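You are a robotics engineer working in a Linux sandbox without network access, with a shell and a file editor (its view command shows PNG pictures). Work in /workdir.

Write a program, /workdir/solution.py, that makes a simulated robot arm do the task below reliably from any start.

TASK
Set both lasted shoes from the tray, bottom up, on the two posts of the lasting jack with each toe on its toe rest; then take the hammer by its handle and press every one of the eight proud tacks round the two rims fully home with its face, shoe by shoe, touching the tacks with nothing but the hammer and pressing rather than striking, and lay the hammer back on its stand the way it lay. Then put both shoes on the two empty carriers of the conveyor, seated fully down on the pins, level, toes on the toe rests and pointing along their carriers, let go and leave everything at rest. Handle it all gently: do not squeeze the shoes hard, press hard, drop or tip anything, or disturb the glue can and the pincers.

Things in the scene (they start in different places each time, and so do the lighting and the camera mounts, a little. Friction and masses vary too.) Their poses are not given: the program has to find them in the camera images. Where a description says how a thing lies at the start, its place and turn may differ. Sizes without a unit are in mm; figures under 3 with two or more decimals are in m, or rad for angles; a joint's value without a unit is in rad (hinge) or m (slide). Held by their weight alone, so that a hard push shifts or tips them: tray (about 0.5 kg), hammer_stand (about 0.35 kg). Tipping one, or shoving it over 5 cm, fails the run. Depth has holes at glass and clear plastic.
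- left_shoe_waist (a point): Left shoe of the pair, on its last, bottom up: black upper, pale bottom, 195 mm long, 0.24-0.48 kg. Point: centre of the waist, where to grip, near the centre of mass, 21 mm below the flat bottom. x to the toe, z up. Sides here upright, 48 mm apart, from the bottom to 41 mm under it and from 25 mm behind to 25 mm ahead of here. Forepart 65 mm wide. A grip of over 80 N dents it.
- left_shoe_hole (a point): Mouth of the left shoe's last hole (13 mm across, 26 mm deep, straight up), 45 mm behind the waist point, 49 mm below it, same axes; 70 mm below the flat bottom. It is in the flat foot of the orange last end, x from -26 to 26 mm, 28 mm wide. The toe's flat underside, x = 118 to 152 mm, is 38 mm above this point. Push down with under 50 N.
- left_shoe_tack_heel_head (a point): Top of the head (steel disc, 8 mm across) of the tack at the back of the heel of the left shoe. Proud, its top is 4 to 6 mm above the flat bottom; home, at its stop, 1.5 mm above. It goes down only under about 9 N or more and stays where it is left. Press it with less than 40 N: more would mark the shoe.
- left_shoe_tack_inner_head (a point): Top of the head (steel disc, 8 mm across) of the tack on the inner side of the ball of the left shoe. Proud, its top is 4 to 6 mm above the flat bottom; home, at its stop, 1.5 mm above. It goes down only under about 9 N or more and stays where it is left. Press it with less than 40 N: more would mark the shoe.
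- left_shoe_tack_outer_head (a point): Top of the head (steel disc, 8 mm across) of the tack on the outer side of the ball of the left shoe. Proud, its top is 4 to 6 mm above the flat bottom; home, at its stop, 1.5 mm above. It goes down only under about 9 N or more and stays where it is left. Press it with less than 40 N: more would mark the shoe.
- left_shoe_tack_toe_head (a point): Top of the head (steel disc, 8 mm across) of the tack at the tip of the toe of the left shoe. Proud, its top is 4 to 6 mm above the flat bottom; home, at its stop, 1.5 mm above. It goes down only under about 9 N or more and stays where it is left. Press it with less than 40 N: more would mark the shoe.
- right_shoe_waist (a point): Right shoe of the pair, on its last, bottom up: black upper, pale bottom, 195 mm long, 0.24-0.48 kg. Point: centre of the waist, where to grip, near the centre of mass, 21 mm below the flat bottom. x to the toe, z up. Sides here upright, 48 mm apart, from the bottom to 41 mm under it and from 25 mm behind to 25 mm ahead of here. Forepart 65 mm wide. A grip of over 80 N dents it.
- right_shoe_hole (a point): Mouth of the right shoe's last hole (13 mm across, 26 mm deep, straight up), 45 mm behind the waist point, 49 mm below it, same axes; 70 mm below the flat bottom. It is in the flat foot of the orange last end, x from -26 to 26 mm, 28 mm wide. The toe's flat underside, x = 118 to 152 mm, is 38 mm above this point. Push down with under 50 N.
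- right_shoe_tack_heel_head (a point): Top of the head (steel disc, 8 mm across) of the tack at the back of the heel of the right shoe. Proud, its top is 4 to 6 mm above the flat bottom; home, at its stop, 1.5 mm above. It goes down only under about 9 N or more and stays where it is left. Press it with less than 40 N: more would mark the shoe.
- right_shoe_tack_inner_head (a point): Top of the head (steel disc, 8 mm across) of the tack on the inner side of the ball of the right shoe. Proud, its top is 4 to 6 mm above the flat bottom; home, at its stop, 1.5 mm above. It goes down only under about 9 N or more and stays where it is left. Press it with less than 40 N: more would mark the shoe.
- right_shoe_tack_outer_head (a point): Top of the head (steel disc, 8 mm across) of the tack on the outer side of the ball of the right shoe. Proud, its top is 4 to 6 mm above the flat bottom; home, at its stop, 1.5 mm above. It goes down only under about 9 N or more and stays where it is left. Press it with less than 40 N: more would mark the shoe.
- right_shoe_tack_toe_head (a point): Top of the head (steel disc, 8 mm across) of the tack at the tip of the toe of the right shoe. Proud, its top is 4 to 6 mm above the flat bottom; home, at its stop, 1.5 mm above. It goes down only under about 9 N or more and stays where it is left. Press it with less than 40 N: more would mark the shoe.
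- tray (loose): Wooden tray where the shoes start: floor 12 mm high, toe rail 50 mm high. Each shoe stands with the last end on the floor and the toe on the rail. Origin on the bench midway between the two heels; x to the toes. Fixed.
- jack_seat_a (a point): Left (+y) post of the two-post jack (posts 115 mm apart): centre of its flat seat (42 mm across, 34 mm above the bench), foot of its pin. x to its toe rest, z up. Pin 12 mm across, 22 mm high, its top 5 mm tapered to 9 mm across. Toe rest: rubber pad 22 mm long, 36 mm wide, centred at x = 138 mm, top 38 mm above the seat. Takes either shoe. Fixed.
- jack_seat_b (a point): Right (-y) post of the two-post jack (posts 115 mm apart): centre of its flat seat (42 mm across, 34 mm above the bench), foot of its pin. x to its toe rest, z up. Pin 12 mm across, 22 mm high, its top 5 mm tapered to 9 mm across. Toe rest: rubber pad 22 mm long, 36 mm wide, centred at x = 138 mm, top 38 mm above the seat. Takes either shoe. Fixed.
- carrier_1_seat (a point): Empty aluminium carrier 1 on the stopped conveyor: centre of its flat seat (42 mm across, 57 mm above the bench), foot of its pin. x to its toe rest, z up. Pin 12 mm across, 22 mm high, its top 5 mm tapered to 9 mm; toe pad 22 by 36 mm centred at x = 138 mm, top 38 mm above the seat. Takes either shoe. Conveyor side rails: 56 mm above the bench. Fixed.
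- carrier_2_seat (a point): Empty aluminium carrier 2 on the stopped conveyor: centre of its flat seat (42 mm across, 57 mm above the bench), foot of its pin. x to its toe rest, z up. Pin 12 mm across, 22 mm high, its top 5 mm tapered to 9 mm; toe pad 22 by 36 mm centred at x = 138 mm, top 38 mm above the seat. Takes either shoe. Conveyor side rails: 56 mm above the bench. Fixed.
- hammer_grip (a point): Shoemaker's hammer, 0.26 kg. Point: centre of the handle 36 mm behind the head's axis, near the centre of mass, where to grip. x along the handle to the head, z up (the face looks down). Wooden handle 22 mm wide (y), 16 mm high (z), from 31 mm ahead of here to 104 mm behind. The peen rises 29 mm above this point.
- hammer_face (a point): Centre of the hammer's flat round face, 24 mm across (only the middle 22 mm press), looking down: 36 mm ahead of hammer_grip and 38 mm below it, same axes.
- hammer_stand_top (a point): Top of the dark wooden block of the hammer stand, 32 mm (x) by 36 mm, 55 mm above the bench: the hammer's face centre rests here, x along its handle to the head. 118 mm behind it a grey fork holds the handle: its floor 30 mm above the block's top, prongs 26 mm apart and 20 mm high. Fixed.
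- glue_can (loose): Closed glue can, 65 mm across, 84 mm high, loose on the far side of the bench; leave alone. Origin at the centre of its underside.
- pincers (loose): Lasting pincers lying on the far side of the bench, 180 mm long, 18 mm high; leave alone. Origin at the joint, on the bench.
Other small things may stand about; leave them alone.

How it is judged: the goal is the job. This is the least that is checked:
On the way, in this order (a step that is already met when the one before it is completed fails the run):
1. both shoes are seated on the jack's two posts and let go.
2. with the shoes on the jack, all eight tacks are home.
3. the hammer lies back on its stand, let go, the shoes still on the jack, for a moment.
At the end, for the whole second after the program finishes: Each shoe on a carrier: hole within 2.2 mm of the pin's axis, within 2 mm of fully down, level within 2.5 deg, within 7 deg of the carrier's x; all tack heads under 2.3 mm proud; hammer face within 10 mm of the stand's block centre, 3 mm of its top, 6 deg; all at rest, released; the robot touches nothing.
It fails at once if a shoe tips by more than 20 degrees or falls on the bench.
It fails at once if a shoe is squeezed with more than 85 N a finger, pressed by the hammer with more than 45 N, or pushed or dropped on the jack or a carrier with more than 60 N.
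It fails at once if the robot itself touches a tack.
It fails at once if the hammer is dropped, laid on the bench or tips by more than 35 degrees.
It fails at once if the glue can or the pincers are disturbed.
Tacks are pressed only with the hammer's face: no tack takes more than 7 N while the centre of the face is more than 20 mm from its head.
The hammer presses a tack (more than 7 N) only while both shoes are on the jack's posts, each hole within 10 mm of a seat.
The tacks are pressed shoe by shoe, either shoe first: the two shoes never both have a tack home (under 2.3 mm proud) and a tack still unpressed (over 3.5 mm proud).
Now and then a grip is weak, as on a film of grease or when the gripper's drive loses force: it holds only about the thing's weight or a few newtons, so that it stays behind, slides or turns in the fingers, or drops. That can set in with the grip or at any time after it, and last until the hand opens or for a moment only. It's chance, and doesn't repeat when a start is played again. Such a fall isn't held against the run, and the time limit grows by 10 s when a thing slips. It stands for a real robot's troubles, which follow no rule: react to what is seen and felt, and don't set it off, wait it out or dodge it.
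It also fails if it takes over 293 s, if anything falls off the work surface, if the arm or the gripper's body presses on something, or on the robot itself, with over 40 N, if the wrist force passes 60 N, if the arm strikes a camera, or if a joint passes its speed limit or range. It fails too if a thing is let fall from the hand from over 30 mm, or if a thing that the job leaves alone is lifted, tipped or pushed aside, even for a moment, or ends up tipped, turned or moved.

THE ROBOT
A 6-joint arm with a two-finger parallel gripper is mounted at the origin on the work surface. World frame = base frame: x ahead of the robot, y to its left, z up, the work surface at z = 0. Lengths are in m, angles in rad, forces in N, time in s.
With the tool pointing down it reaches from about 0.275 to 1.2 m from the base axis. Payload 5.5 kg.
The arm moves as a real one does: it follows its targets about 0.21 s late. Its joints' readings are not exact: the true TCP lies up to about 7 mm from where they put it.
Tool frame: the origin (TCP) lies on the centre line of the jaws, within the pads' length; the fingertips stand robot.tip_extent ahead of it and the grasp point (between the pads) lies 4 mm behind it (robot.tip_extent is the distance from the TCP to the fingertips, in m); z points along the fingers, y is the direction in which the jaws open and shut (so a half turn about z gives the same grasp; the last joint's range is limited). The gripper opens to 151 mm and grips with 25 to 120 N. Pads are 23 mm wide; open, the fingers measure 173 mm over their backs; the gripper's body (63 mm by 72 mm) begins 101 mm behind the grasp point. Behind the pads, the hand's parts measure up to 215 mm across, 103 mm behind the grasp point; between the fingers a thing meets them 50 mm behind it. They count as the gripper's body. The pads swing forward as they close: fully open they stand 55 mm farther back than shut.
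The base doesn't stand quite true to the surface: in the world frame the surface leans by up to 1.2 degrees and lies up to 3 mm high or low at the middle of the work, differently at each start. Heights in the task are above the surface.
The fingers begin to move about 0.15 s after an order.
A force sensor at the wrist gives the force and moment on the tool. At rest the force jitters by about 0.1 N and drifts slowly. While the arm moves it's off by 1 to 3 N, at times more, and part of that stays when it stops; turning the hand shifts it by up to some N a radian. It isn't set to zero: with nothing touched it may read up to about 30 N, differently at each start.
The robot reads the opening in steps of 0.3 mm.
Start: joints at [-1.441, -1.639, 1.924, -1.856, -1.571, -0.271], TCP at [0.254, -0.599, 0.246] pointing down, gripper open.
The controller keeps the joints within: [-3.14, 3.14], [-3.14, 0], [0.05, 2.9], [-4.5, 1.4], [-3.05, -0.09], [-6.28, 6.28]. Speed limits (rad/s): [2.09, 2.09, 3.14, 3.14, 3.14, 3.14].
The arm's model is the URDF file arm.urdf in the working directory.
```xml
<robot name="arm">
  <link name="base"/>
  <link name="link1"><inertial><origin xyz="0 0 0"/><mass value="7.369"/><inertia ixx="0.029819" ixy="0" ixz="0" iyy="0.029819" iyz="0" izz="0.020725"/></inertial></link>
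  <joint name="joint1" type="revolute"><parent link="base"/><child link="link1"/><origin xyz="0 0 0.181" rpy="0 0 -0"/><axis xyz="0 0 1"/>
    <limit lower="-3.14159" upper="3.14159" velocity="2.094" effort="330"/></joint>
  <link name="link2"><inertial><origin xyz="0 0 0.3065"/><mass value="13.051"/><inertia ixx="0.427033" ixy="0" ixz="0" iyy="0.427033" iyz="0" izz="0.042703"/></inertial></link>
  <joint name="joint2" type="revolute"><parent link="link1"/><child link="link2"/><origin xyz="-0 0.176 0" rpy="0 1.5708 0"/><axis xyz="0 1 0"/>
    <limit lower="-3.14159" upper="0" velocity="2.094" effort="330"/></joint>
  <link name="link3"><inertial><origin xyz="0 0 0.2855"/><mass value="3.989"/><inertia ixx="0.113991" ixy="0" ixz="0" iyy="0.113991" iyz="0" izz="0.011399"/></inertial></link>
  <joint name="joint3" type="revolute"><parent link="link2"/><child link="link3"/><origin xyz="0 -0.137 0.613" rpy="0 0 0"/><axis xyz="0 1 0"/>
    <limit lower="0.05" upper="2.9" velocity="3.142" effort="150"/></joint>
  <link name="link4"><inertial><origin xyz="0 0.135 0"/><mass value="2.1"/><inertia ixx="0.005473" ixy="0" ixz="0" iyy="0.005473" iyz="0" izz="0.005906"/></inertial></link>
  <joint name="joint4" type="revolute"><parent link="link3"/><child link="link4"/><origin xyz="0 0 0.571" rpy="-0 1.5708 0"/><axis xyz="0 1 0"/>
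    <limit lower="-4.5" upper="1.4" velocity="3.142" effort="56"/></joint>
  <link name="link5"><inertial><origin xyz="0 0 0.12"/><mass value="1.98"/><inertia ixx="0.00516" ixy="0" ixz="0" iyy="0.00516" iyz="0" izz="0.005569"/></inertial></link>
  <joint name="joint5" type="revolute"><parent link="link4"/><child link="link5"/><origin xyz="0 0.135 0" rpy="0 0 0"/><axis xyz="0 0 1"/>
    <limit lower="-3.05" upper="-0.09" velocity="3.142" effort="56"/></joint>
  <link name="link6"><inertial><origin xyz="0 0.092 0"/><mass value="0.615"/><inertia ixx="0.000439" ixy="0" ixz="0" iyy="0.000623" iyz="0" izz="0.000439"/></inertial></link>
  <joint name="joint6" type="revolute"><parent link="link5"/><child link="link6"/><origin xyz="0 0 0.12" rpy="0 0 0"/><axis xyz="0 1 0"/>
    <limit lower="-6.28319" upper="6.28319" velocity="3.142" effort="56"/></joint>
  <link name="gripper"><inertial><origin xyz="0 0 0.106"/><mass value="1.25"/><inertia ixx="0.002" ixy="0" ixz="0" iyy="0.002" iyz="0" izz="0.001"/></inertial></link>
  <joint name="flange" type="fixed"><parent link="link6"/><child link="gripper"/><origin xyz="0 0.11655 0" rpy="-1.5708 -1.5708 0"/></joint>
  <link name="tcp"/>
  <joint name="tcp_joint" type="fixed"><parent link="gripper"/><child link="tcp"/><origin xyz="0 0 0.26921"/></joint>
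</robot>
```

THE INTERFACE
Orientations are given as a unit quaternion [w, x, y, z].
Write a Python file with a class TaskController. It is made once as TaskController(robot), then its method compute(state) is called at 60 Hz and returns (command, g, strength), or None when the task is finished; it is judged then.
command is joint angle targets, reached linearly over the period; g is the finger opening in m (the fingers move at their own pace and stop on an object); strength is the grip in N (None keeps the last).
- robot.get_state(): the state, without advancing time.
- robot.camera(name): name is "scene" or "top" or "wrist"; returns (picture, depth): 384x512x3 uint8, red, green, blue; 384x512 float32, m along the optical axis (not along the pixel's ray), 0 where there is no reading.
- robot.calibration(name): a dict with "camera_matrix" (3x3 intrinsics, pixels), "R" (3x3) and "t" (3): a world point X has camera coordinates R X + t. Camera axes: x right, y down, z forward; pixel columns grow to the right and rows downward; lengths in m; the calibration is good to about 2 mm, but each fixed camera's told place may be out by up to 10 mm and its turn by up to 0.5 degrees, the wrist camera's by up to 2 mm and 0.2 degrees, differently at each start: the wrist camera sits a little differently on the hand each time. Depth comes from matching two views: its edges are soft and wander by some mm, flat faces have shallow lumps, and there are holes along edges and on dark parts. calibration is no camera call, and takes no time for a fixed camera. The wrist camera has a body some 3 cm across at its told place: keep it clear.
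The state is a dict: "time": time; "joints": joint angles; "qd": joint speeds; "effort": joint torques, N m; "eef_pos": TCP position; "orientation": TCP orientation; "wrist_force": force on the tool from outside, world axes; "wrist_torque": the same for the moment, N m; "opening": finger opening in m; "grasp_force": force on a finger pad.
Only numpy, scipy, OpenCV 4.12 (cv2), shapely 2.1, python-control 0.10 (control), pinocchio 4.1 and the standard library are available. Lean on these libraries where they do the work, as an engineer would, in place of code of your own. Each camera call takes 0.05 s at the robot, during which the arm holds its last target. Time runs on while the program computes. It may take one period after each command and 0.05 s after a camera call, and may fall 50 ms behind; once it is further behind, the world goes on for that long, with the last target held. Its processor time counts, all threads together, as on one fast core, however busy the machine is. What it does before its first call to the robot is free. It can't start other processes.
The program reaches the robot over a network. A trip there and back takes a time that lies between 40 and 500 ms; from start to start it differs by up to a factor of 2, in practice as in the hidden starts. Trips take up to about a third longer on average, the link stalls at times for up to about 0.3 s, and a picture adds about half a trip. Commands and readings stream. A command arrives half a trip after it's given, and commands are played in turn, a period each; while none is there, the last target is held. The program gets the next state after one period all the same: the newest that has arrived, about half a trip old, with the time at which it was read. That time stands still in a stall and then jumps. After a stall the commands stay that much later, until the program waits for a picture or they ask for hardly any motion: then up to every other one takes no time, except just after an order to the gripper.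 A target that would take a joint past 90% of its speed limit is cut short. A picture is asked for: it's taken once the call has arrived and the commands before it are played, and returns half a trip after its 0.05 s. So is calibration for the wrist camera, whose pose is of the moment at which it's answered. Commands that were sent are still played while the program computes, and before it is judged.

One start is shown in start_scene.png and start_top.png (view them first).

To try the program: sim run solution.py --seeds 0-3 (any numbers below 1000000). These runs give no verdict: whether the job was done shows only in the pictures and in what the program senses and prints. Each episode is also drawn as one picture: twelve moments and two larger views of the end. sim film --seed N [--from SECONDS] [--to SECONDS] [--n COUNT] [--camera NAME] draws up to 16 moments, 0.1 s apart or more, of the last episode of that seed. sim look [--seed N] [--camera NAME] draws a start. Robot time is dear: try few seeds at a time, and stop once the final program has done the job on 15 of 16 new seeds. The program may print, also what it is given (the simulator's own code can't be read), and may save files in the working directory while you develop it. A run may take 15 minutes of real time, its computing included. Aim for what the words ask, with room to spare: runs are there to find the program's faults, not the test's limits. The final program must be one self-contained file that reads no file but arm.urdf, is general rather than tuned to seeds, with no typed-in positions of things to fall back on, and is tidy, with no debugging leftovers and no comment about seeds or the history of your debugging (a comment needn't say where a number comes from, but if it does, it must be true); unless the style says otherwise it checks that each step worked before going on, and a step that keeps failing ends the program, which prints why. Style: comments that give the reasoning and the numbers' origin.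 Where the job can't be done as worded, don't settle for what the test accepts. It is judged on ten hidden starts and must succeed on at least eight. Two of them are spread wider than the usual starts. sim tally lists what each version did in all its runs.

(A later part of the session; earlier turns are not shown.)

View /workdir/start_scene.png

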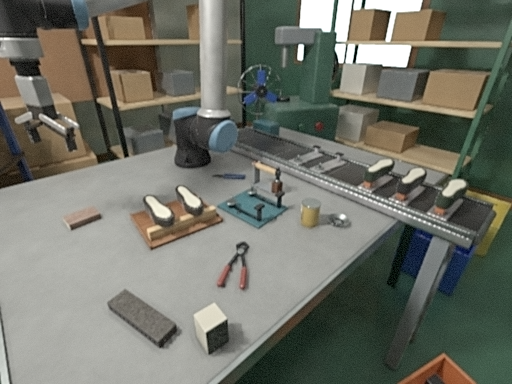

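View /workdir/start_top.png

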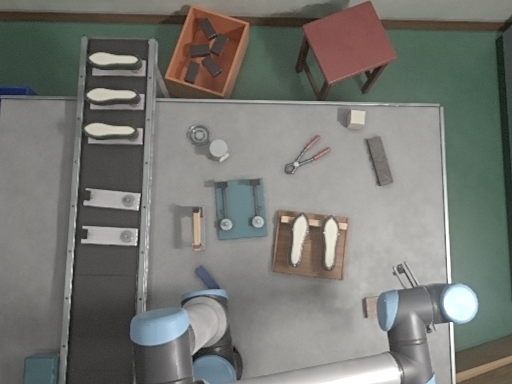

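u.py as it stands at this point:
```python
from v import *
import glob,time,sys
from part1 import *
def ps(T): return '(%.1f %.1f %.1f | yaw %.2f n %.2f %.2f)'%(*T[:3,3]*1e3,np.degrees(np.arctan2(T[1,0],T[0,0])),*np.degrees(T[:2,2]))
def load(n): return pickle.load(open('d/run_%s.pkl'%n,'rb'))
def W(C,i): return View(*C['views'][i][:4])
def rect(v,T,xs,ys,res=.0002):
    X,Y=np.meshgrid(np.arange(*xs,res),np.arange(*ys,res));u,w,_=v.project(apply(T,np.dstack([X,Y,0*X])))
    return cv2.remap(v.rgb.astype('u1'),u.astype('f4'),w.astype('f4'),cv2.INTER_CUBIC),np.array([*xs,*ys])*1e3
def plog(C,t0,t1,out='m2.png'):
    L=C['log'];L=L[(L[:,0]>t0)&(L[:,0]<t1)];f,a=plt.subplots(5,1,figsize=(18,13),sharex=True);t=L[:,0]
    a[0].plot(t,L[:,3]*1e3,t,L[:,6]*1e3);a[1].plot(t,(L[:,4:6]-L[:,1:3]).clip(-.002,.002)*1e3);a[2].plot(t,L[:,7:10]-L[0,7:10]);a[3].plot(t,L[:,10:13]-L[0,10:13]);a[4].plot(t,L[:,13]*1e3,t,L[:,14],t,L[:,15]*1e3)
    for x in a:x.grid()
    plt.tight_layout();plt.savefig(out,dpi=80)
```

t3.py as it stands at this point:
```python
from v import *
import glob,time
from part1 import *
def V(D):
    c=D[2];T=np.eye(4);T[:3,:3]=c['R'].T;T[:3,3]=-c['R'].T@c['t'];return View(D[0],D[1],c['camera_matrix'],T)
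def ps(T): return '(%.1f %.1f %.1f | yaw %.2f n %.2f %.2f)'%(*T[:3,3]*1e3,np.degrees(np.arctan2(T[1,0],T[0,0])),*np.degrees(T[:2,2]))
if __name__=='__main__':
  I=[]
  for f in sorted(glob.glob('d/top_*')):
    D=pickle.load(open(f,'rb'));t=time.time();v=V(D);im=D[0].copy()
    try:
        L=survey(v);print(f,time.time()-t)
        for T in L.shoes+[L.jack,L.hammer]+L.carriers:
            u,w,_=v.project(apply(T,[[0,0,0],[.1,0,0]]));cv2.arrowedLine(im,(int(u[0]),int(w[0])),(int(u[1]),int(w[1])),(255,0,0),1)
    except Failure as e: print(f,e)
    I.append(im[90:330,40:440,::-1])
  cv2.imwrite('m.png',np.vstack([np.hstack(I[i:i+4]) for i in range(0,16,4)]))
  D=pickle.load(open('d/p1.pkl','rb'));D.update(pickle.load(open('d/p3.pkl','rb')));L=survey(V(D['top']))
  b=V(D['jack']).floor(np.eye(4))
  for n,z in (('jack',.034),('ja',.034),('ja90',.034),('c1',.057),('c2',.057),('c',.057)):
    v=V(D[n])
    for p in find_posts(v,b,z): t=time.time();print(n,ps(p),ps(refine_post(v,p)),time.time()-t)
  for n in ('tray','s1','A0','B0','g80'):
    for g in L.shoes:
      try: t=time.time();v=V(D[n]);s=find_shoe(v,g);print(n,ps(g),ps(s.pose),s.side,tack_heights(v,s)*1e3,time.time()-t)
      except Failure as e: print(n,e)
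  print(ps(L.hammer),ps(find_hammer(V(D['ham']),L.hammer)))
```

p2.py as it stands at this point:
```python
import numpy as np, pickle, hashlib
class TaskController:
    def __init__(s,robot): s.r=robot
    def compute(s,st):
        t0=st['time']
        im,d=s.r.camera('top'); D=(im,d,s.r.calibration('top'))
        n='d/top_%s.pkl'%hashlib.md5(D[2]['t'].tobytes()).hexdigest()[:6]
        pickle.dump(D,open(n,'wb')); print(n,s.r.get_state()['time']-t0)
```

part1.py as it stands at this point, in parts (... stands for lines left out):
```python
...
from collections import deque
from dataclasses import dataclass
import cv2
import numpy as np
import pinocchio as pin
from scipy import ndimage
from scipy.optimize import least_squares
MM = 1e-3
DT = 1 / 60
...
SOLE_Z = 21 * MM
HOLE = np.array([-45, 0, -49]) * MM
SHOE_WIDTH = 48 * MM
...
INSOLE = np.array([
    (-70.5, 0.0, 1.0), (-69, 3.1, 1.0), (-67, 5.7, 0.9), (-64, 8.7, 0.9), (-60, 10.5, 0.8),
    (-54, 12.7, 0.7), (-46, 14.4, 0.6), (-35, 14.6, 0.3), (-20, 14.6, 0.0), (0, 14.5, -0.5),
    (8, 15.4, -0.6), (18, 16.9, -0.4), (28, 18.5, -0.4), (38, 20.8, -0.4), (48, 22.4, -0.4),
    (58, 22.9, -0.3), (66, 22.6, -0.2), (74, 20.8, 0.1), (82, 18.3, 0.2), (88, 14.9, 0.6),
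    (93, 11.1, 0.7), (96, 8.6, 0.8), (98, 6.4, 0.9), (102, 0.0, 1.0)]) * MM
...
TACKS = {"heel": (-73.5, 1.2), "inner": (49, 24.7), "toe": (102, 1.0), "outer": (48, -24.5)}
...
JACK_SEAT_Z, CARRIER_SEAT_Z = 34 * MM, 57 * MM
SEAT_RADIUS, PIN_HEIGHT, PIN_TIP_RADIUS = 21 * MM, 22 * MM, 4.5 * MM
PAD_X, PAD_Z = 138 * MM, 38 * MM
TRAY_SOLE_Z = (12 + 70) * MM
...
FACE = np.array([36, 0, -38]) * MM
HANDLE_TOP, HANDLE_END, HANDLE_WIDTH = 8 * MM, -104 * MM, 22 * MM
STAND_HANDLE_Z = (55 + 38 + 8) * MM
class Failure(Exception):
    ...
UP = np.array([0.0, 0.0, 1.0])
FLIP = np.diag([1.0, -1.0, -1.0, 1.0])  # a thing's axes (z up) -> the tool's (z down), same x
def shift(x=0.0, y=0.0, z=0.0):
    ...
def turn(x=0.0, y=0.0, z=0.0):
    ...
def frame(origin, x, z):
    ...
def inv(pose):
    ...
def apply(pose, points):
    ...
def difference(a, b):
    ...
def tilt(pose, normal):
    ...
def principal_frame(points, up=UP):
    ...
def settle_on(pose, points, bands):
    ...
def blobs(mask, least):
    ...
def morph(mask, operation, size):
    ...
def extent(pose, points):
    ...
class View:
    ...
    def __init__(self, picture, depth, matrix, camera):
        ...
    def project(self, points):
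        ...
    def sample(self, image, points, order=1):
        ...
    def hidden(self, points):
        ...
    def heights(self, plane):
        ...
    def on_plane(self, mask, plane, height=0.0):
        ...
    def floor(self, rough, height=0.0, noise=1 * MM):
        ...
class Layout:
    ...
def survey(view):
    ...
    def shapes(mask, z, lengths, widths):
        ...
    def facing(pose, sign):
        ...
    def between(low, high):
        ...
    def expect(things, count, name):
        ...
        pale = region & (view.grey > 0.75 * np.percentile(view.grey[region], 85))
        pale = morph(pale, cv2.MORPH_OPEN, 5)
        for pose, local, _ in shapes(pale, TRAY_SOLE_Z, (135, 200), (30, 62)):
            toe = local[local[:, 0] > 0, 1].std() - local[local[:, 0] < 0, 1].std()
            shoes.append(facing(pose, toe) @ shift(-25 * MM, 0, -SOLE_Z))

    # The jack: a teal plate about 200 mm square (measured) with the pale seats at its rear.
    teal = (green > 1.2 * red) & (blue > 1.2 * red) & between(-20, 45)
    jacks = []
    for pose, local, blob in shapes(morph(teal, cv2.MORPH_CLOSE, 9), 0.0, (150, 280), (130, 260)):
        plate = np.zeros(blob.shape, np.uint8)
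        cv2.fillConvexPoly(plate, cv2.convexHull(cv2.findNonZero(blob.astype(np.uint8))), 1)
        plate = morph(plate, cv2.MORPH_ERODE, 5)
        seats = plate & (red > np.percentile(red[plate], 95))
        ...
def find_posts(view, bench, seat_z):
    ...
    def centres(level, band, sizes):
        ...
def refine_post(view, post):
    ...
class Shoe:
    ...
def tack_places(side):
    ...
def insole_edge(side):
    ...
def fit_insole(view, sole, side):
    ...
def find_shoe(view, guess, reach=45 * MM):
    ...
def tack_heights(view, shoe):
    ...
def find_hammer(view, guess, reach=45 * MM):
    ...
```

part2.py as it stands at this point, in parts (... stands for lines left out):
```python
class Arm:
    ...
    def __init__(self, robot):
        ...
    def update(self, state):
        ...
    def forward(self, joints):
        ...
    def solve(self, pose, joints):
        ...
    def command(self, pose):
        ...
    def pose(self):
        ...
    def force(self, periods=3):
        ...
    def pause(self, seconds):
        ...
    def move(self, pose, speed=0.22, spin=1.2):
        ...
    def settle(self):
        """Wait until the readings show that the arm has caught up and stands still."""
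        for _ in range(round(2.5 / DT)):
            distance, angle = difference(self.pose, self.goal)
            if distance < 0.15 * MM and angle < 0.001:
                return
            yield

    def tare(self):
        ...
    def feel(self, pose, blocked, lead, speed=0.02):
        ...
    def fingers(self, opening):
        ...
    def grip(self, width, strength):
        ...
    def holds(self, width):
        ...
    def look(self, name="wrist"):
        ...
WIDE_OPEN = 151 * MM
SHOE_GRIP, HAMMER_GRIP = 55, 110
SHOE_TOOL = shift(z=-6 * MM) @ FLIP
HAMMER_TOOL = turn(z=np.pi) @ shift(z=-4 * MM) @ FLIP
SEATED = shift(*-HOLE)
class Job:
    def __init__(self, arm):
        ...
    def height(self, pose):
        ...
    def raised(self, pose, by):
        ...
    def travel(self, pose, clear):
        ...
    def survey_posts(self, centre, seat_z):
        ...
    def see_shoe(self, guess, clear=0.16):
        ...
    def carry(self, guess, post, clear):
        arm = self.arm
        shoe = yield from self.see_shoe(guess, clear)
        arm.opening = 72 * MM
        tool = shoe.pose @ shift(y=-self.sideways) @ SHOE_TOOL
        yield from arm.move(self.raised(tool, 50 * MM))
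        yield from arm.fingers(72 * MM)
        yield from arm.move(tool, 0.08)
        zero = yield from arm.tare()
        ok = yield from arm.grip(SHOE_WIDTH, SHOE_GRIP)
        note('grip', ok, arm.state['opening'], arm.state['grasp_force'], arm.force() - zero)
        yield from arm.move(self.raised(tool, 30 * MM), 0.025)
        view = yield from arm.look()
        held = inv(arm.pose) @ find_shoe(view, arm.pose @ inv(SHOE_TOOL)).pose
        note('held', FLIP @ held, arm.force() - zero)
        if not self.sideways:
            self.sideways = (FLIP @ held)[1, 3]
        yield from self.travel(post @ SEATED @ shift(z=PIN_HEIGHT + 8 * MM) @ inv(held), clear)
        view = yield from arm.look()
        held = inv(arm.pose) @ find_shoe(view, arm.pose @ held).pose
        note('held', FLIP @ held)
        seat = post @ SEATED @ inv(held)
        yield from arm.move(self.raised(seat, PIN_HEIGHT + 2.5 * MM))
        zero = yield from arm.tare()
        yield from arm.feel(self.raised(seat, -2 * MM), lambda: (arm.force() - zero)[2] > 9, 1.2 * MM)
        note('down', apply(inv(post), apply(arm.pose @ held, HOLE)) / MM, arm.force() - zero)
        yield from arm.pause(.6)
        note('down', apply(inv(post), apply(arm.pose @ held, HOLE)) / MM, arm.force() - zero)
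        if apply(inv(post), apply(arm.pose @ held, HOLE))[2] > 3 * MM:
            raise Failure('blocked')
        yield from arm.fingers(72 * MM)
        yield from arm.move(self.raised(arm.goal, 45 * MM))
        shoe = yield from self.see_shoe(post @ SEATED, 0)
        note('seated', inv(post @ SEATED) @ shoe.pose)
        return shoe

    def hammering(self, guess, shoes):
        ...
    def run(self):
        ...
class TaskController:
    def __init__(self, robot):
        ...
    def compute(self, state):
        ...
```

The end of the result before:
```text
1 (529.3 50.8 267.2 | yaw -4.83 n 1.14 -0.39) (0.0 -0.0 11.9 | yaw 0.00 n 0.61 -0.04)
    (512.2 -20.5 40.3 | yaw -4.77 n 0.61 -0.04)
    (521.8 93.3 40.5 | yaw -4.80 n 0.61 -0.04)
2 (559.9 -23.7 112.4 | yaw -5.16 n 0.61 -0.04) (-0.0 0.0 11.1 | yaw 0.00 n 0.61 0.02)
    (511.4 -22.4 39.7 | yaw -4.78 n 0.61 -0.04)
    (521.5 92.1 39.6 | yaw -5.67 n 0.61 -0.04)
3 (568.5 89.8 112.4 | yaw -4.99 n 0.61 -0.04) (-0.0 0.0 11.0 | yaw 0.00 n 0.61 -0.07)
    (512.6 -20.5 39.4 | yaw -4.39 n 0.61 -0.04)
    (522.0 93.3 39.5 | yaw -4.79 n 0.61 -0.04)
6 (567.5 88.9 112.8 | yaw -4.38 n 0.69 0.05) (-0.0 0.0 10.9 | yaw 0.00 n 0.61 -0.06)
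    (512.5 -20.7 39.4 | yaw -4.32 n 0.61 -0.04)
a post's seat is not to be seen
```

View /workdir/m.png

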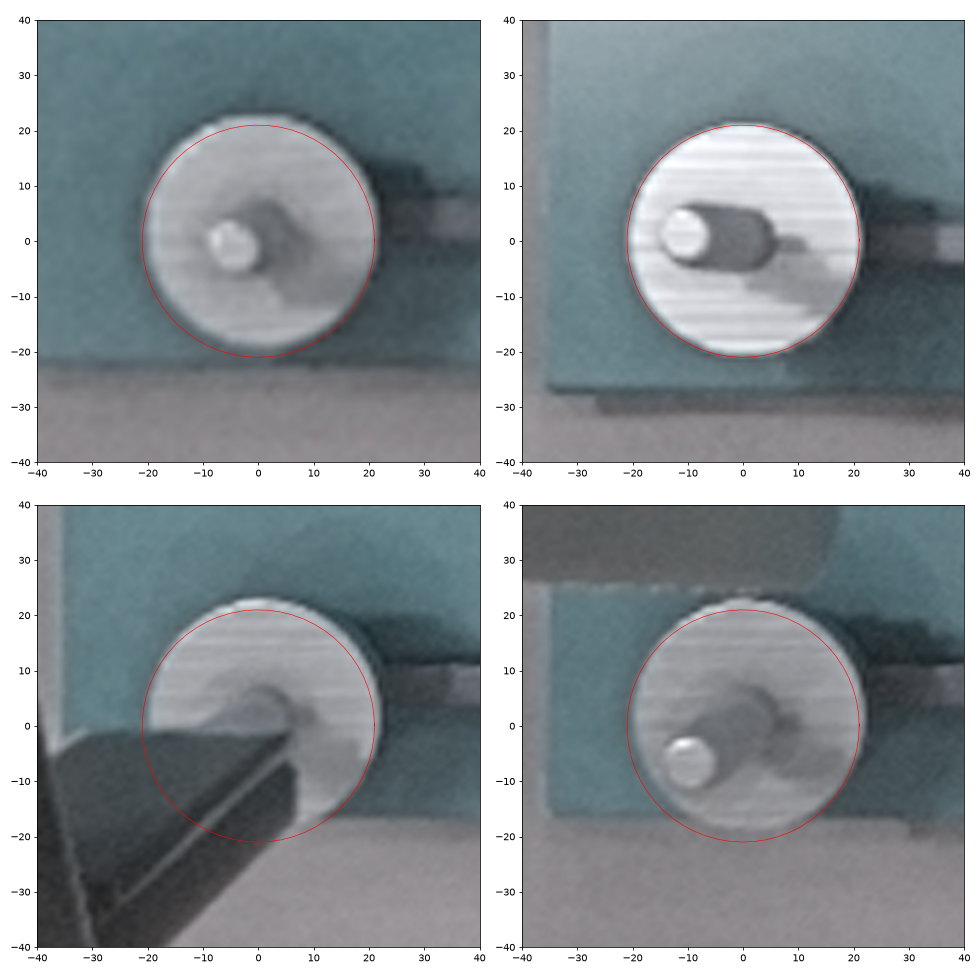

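```bash
cd /workdir; python - <<'E'
from u import *
C=load('3b779');L=C['log'];z=L[(L[:,0]>26)&(L[:,0]<27.2)].mean(0);K=L[L[:,0]>27.3]
X=K[:,7:13]-z[7:13];print(np.c_[K[:,0],X][::3].round(2))
print(np.linalg.lstsq(X[:,[0,2]],X[:,4],rcond=None)[0])
plog(C,12,24)
E
sim film --seed 1 --from 24 --to 29 --n 4 --camera scene
```

View /workdir/m2.png

View /workdir/pics/film_20_1.png

```text
[[27.31  0.01 -0.35 -0.17 -0.   -0.02 -0.01]
 [27.36 -0.07 -0.25  0.02  0.01  0.   -0.01]
 [27.41 -0.15 -0.02  2.45 -0.01  0.15  0.  ]
 [27.46 -0.69 -0.29  4.22 -0.01  0.43  0.  ]
 [27.51 -0.75 -0.3   6.15 -0.01  0.66  0.01]
 [27.56 -1.11 -0.3   7.86 -0.02  0.89  0.  ]
 [27.61 -1.46 -0.22  9.74 -0.02  1.14  0.01]
 [27.66 -2.08 -0.45 11.06 -0.03  1.34  0.01]
 [27.71 -2.12 -0.29 12.56 -0.02  1.56  0.02]
 [27.76 -2.61 -0.44 13.83 -0.03  1.71  0.01]
 [27.81 -2.8  -0.17 14.85 -0.03  1.87  0.02]
 [27.86 -2.84 -0.3  15.43 -0.02  1.97  0.02]
 [27.91 -3.05 -0.22 15.74 -0.02  2.06  0.02]
 [27.96 -3.06 -0.17 16.17 -0.04  2.11  0.02]
 [28.01 -3.13 -0.19 16.24 -0.02  2.14  0.02]
 [28.06 -3.08 -0.16 16.32 -0.03  2.15  0.02]
 [28.11 -3.2  -0.34 16.42 -0.03  2.17  0.02]
 [28.16 -3.07 -0.31 16.38 -0.03  2.17  0.02]
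 [28.21 -3.04 -0.2  16.51 -0.04  2.18  0.01]]
[-0.3644  0.0605]
picture: /workdir/pics/part_0_1.png
```

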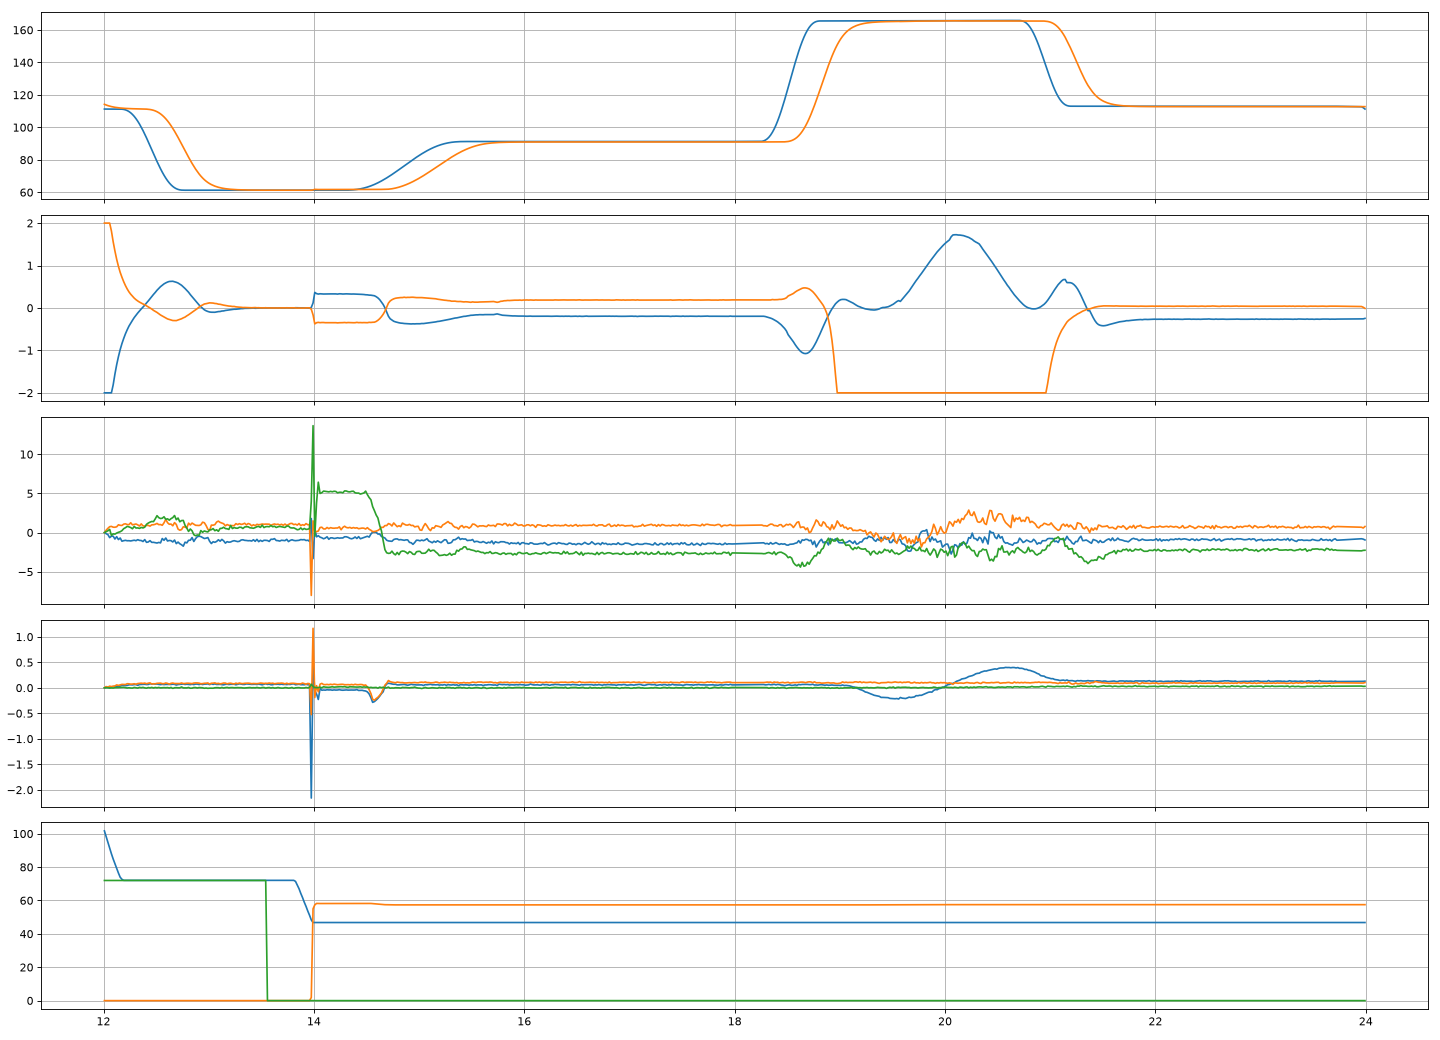

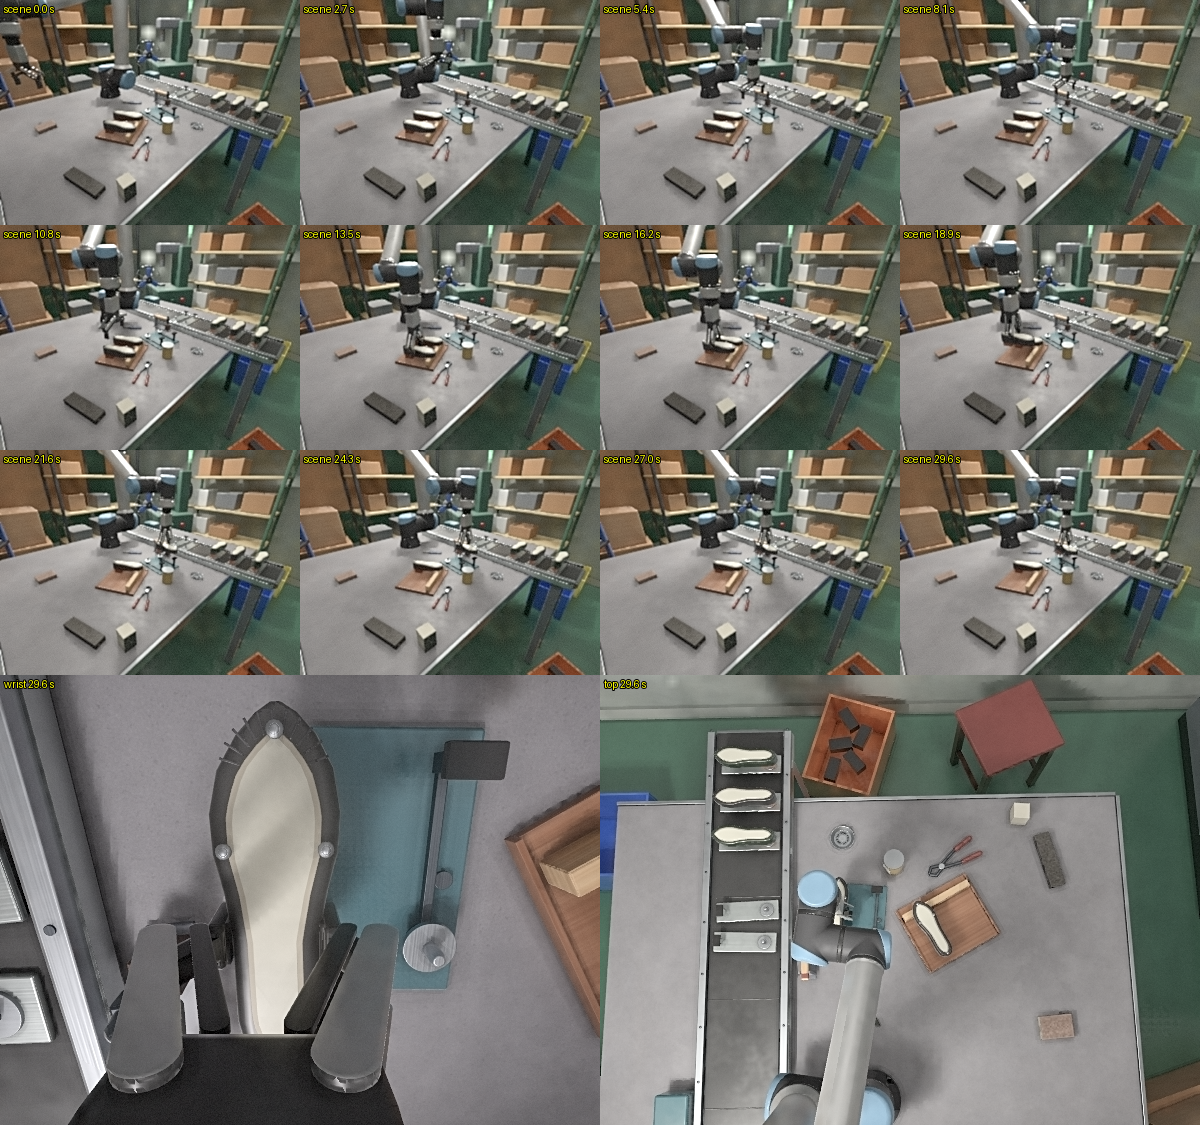

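```bash
cd /workdir; python - <<'E'
from t3 import *
for n in ('9bc0fe','e47e9e'):
    D=pickle.load(open('d/top_%s.pkl'%n,'rb'));v=V(D);b=v.floor(np.eye(4),noise=.006);h=v.heights(b);print(ps(b))
    cast=np.median(v.rgb[np.abs(h)<.008],axis=0);print(cast)
    u,w={'9bc0fe':(218,190),'e47e9e':(265,180)}[n];print(v.rgb[w-3:w+3,u-3:u+3].mean((0,1))/cast,h[w,u])
s=open('part1.py').read()
s=s.replace("teal = (green > 1.2 * red) & (blue > 1.2 * red)","teal = (green > 1.1 * red) & (blue > 1.12 * red)")
open('part1.py','w').write(s)
s=open('part2.py').read()
s=s.replace('''            distance, angle = difference(self.pose, self.goal)
            if distance < 0.15 * MM and angle < 0.001:
                return
''','''            distance, angle = difference(self.pose, self.goal)
            if distance < 1 * MM and angle < 0.004 and np.abs(self.state["qd"]).max() < 0.004:
                return
''')
a=s.index("        yield from arm.move(self.raised(seat, PIN_HEIGHT + 2.5 * MM))"); b=s.index("        yield from arm.fingers(72 * MM)\n        yield from arm.move(self.raised(arm.goal, 45")
s=s[:a]+'''        for dx, dy in [(0, 0), (2.5, 0), (-2.5, 0), (0, 2.5), (0, -2.5), (5, 0), (-5, 0), (3, 3), (3, -3), (-3, 3), (-3, -3)]:
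            seat = post @ shift(dx * MM, dy * MM) @ SEATED @ inv(held)
            yield from arm.move(self.raised(seat, PIN_HEIGHT + 2.5 * MM), 0.02)
            zero = yield from arm.tare()
            yield from arm.feel(self.raised(seat, -2 * MM), lambda: (arm.force() - zero)[2] > 9, 1.5 * MM)
            note('down', (dx, dy), apply(inv(post), apply(arm.pose @ held, HOLE)) / MM, arm.force() - zero)
            if apply(inv(post), apply(arm.pose @ held, HOLE))[2] < 3 * MM:
                break
            yield from arm.move(self.raised(seat, PIN_HEIGHT + 2.5 * MM), 0.02)
        else:
            raise Failure('blocked')
'''+s[b:]
open('part2.py','w').write(s)
E
python t3.py | head -16 | grep -c top\ cam; cat part1.py part2.py dbg.py > dev.py; time sim run dev.py --seeds 1; cat d/run_3b779.txt
```

```text
(-0.0 0.0 17.5 | yaw 0.00 n 0.32 -0.46)
[126. 129. 128.]
[0.6817 0.8359 0.8743] 0.006721353813731595
(-0.0 0.0 10.5 | yaw 0.00 n 0.16 -1.03)
[143. 144. 140.]
[0.7459 0.9088 0.9611] 0.01804797338667653
0
seed 1: ran (63.03 s, 0.57 s of it while the program computed)
  peaks (forces smoothed over 0.04 s; joint_speed as a share of its limit): {'wrist_N': 24.07, 'joint_speed': 0.8}
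  printed:
    Stopped at 61.5 s: no hammer where it should be
    d/run_3b779
seed 1 drawn, picture: /workdir/pics/film_21_1.png
1 run
5.9 v2 post (513.8 -20.3 40.1 | yaw -4.99 n 0.59 -0.03) (511.6 -22.5 39.7 | yaw -4.70 n 0.62 0.02)
7.5 v3 post (522.4 93.8 39.9 | yaw -5.09 n 0.59 -0.03) (522.2 93.2 39.5 | yaw -4.54 n 0.63 -0.08)
11.1 v4 shoe (567.8 -319.2 67.3 | yaw 26.00 n 0.73 0.15) -1 [2.83 4.16 3.35 3.9 ]
14.3 v4 grip True 0.0477 7.8191 [ 0.63 -0.43  0.45]
16.0 v5 held (-0.0 0.5 2.9 | yaw -1.54 n -0.02 -0.00) [-0.23  0.17 -3.22]
19.9 v6 held (0.0 0.4 2.9 | yaw -1.50 n -0.07 -0.02)
21.5 v6 down (0, 0) [ 0.16  0.03 21.88] [-1.22  0.63  9.14]
29.0 v6 down (2.5, 0) [3.5  0.31 0.2 ] [3.43 4.05 9.97]
31.1 v7 shoe (571.2 90.1 88.9 | yaw -4.61 n 0.52 -0.29) -1 [2.77 3.82 3.7  3.81]
31.1 v7 seated (3.5 0.8 0.9 | yaw -0.07 n -0.09 -0.22)
33.9 v8 shoe (507.8 -213.8 68.2 | yaw 30.01 n 0.73 0.07) 1 [3.61 3.38 3.41 3.67]
36.8 v8 grip True 0.0468 58.3947 [ 0.09 -0.19  6.47]
38.6 v9 held (-0.3 1.6 4.9 | yaw 0.38 n 0.06 0.08) [ 0.47 -0.34 -4.69]
41.6 v10 held (-0.2 1.4 4.8 | yaw 0.53 n 0.01 0.07)
43.1 v10 down (0, 0) [-0.    0.08 22.05] [-1.21  1.91  9.26]
50.9 v10 down (2.5, 0) [ 3.54 -0.48  0.31] [ 3.43 -2.94 10.43]
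53.0 v11 shoe (560.5 -26.6 89.3 | yaw -4.83 n 0.57 -0.04) 1 [4.18 3.29 3.79 3.64]
53.0 v11 seated (3.6 -0.1 1.1 | yaw -0.13 n -0.04 -0.07)
56.9 v12 hammer (480.2 188.9 99.5 | yaw 2.41 n 0.55 0.60)
60.2 v12 grip True 0.0212 15.5498 [ 0.21 -0.12  1.57]

real	2m14.100s
user	0m0.031s
sys	0m0.005s
```

```bash
cd /workdir; python - <<'E'
from u import *
C=load('3b779');plog(C,12,63)
cv2.imwrite('m.png',np.hstack([C['views'][i][0][...,::-1] for i in (5,12,13)]))
E
```

View /workdir/m2.png

View /workdir/m.png

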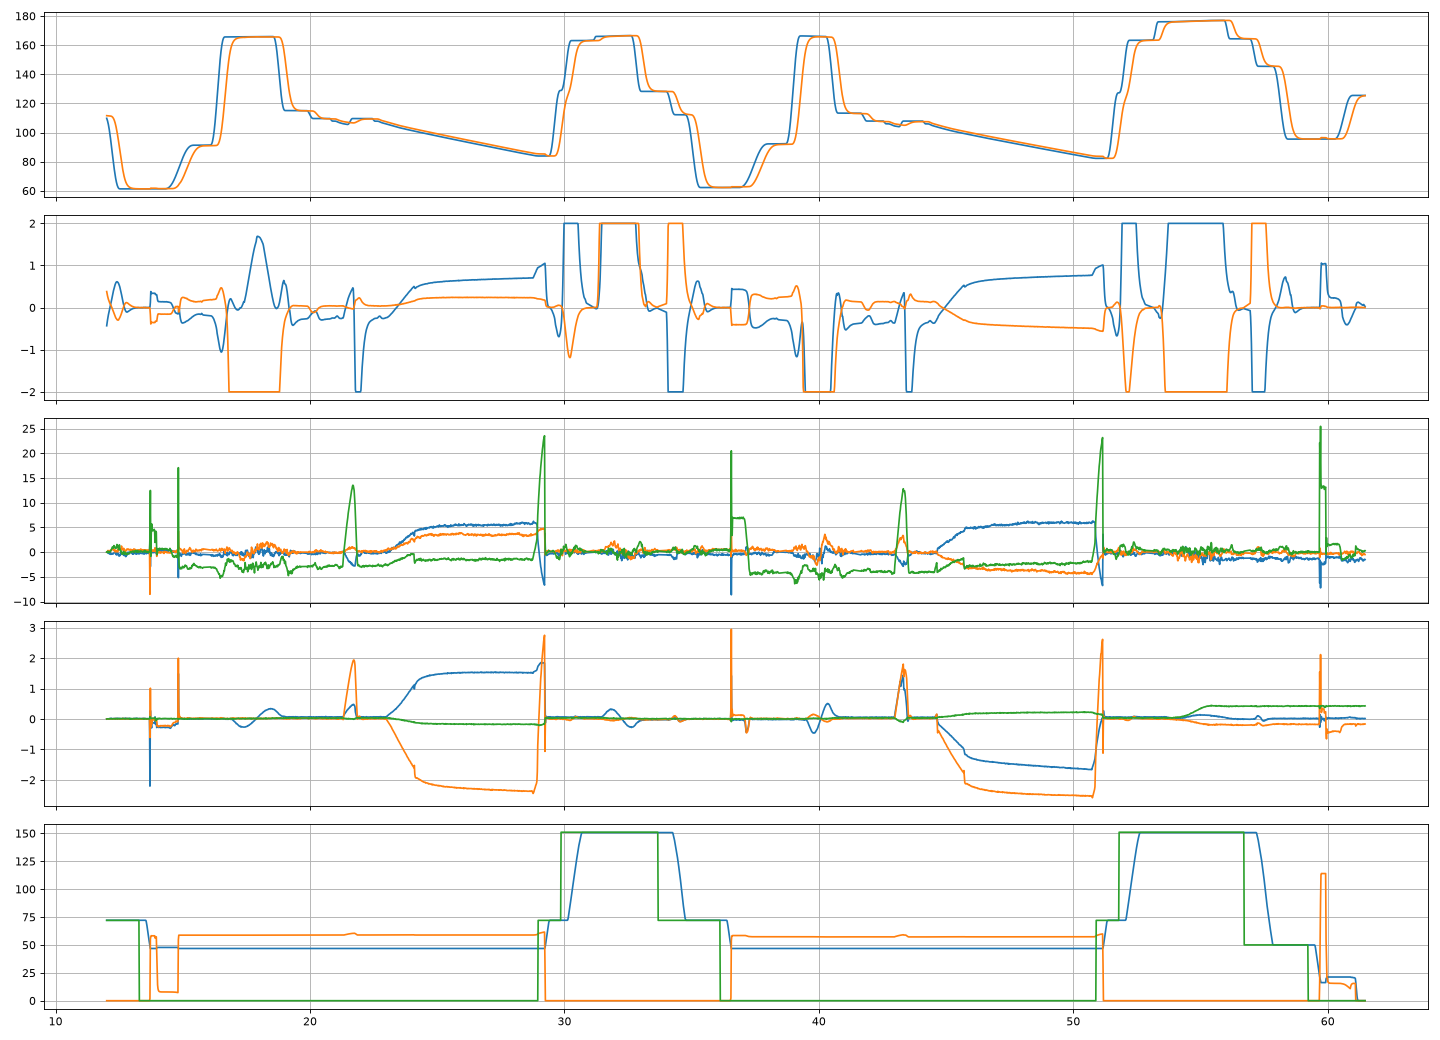

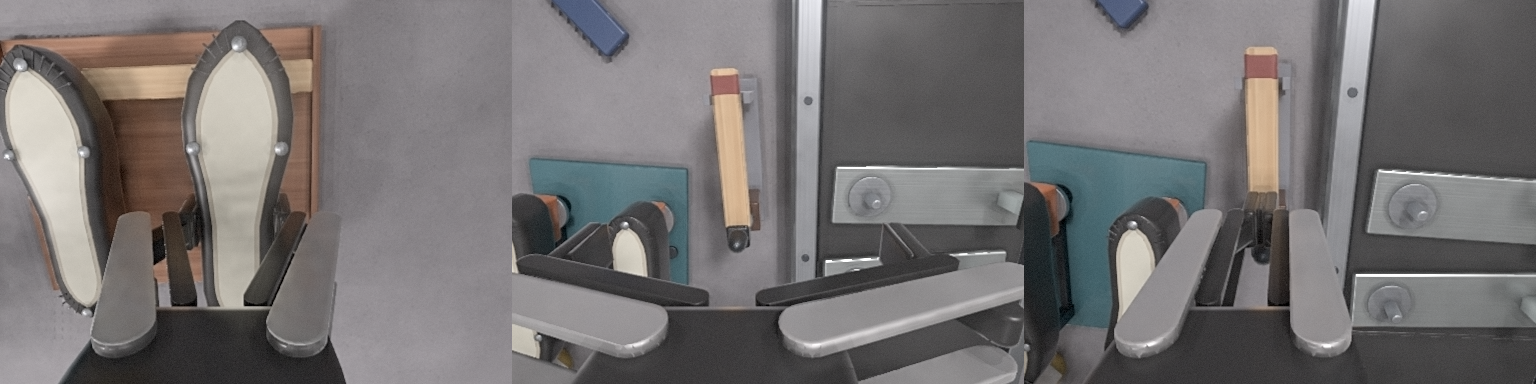

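```bash
cd /workdir; python - <<'E'
from u import *
C=load('3b779');plog(C,13.4,15.6,'m.png');plog(C,59.4,61.5)
E
```

View /workdir/m.png

View /workdir/m2.png

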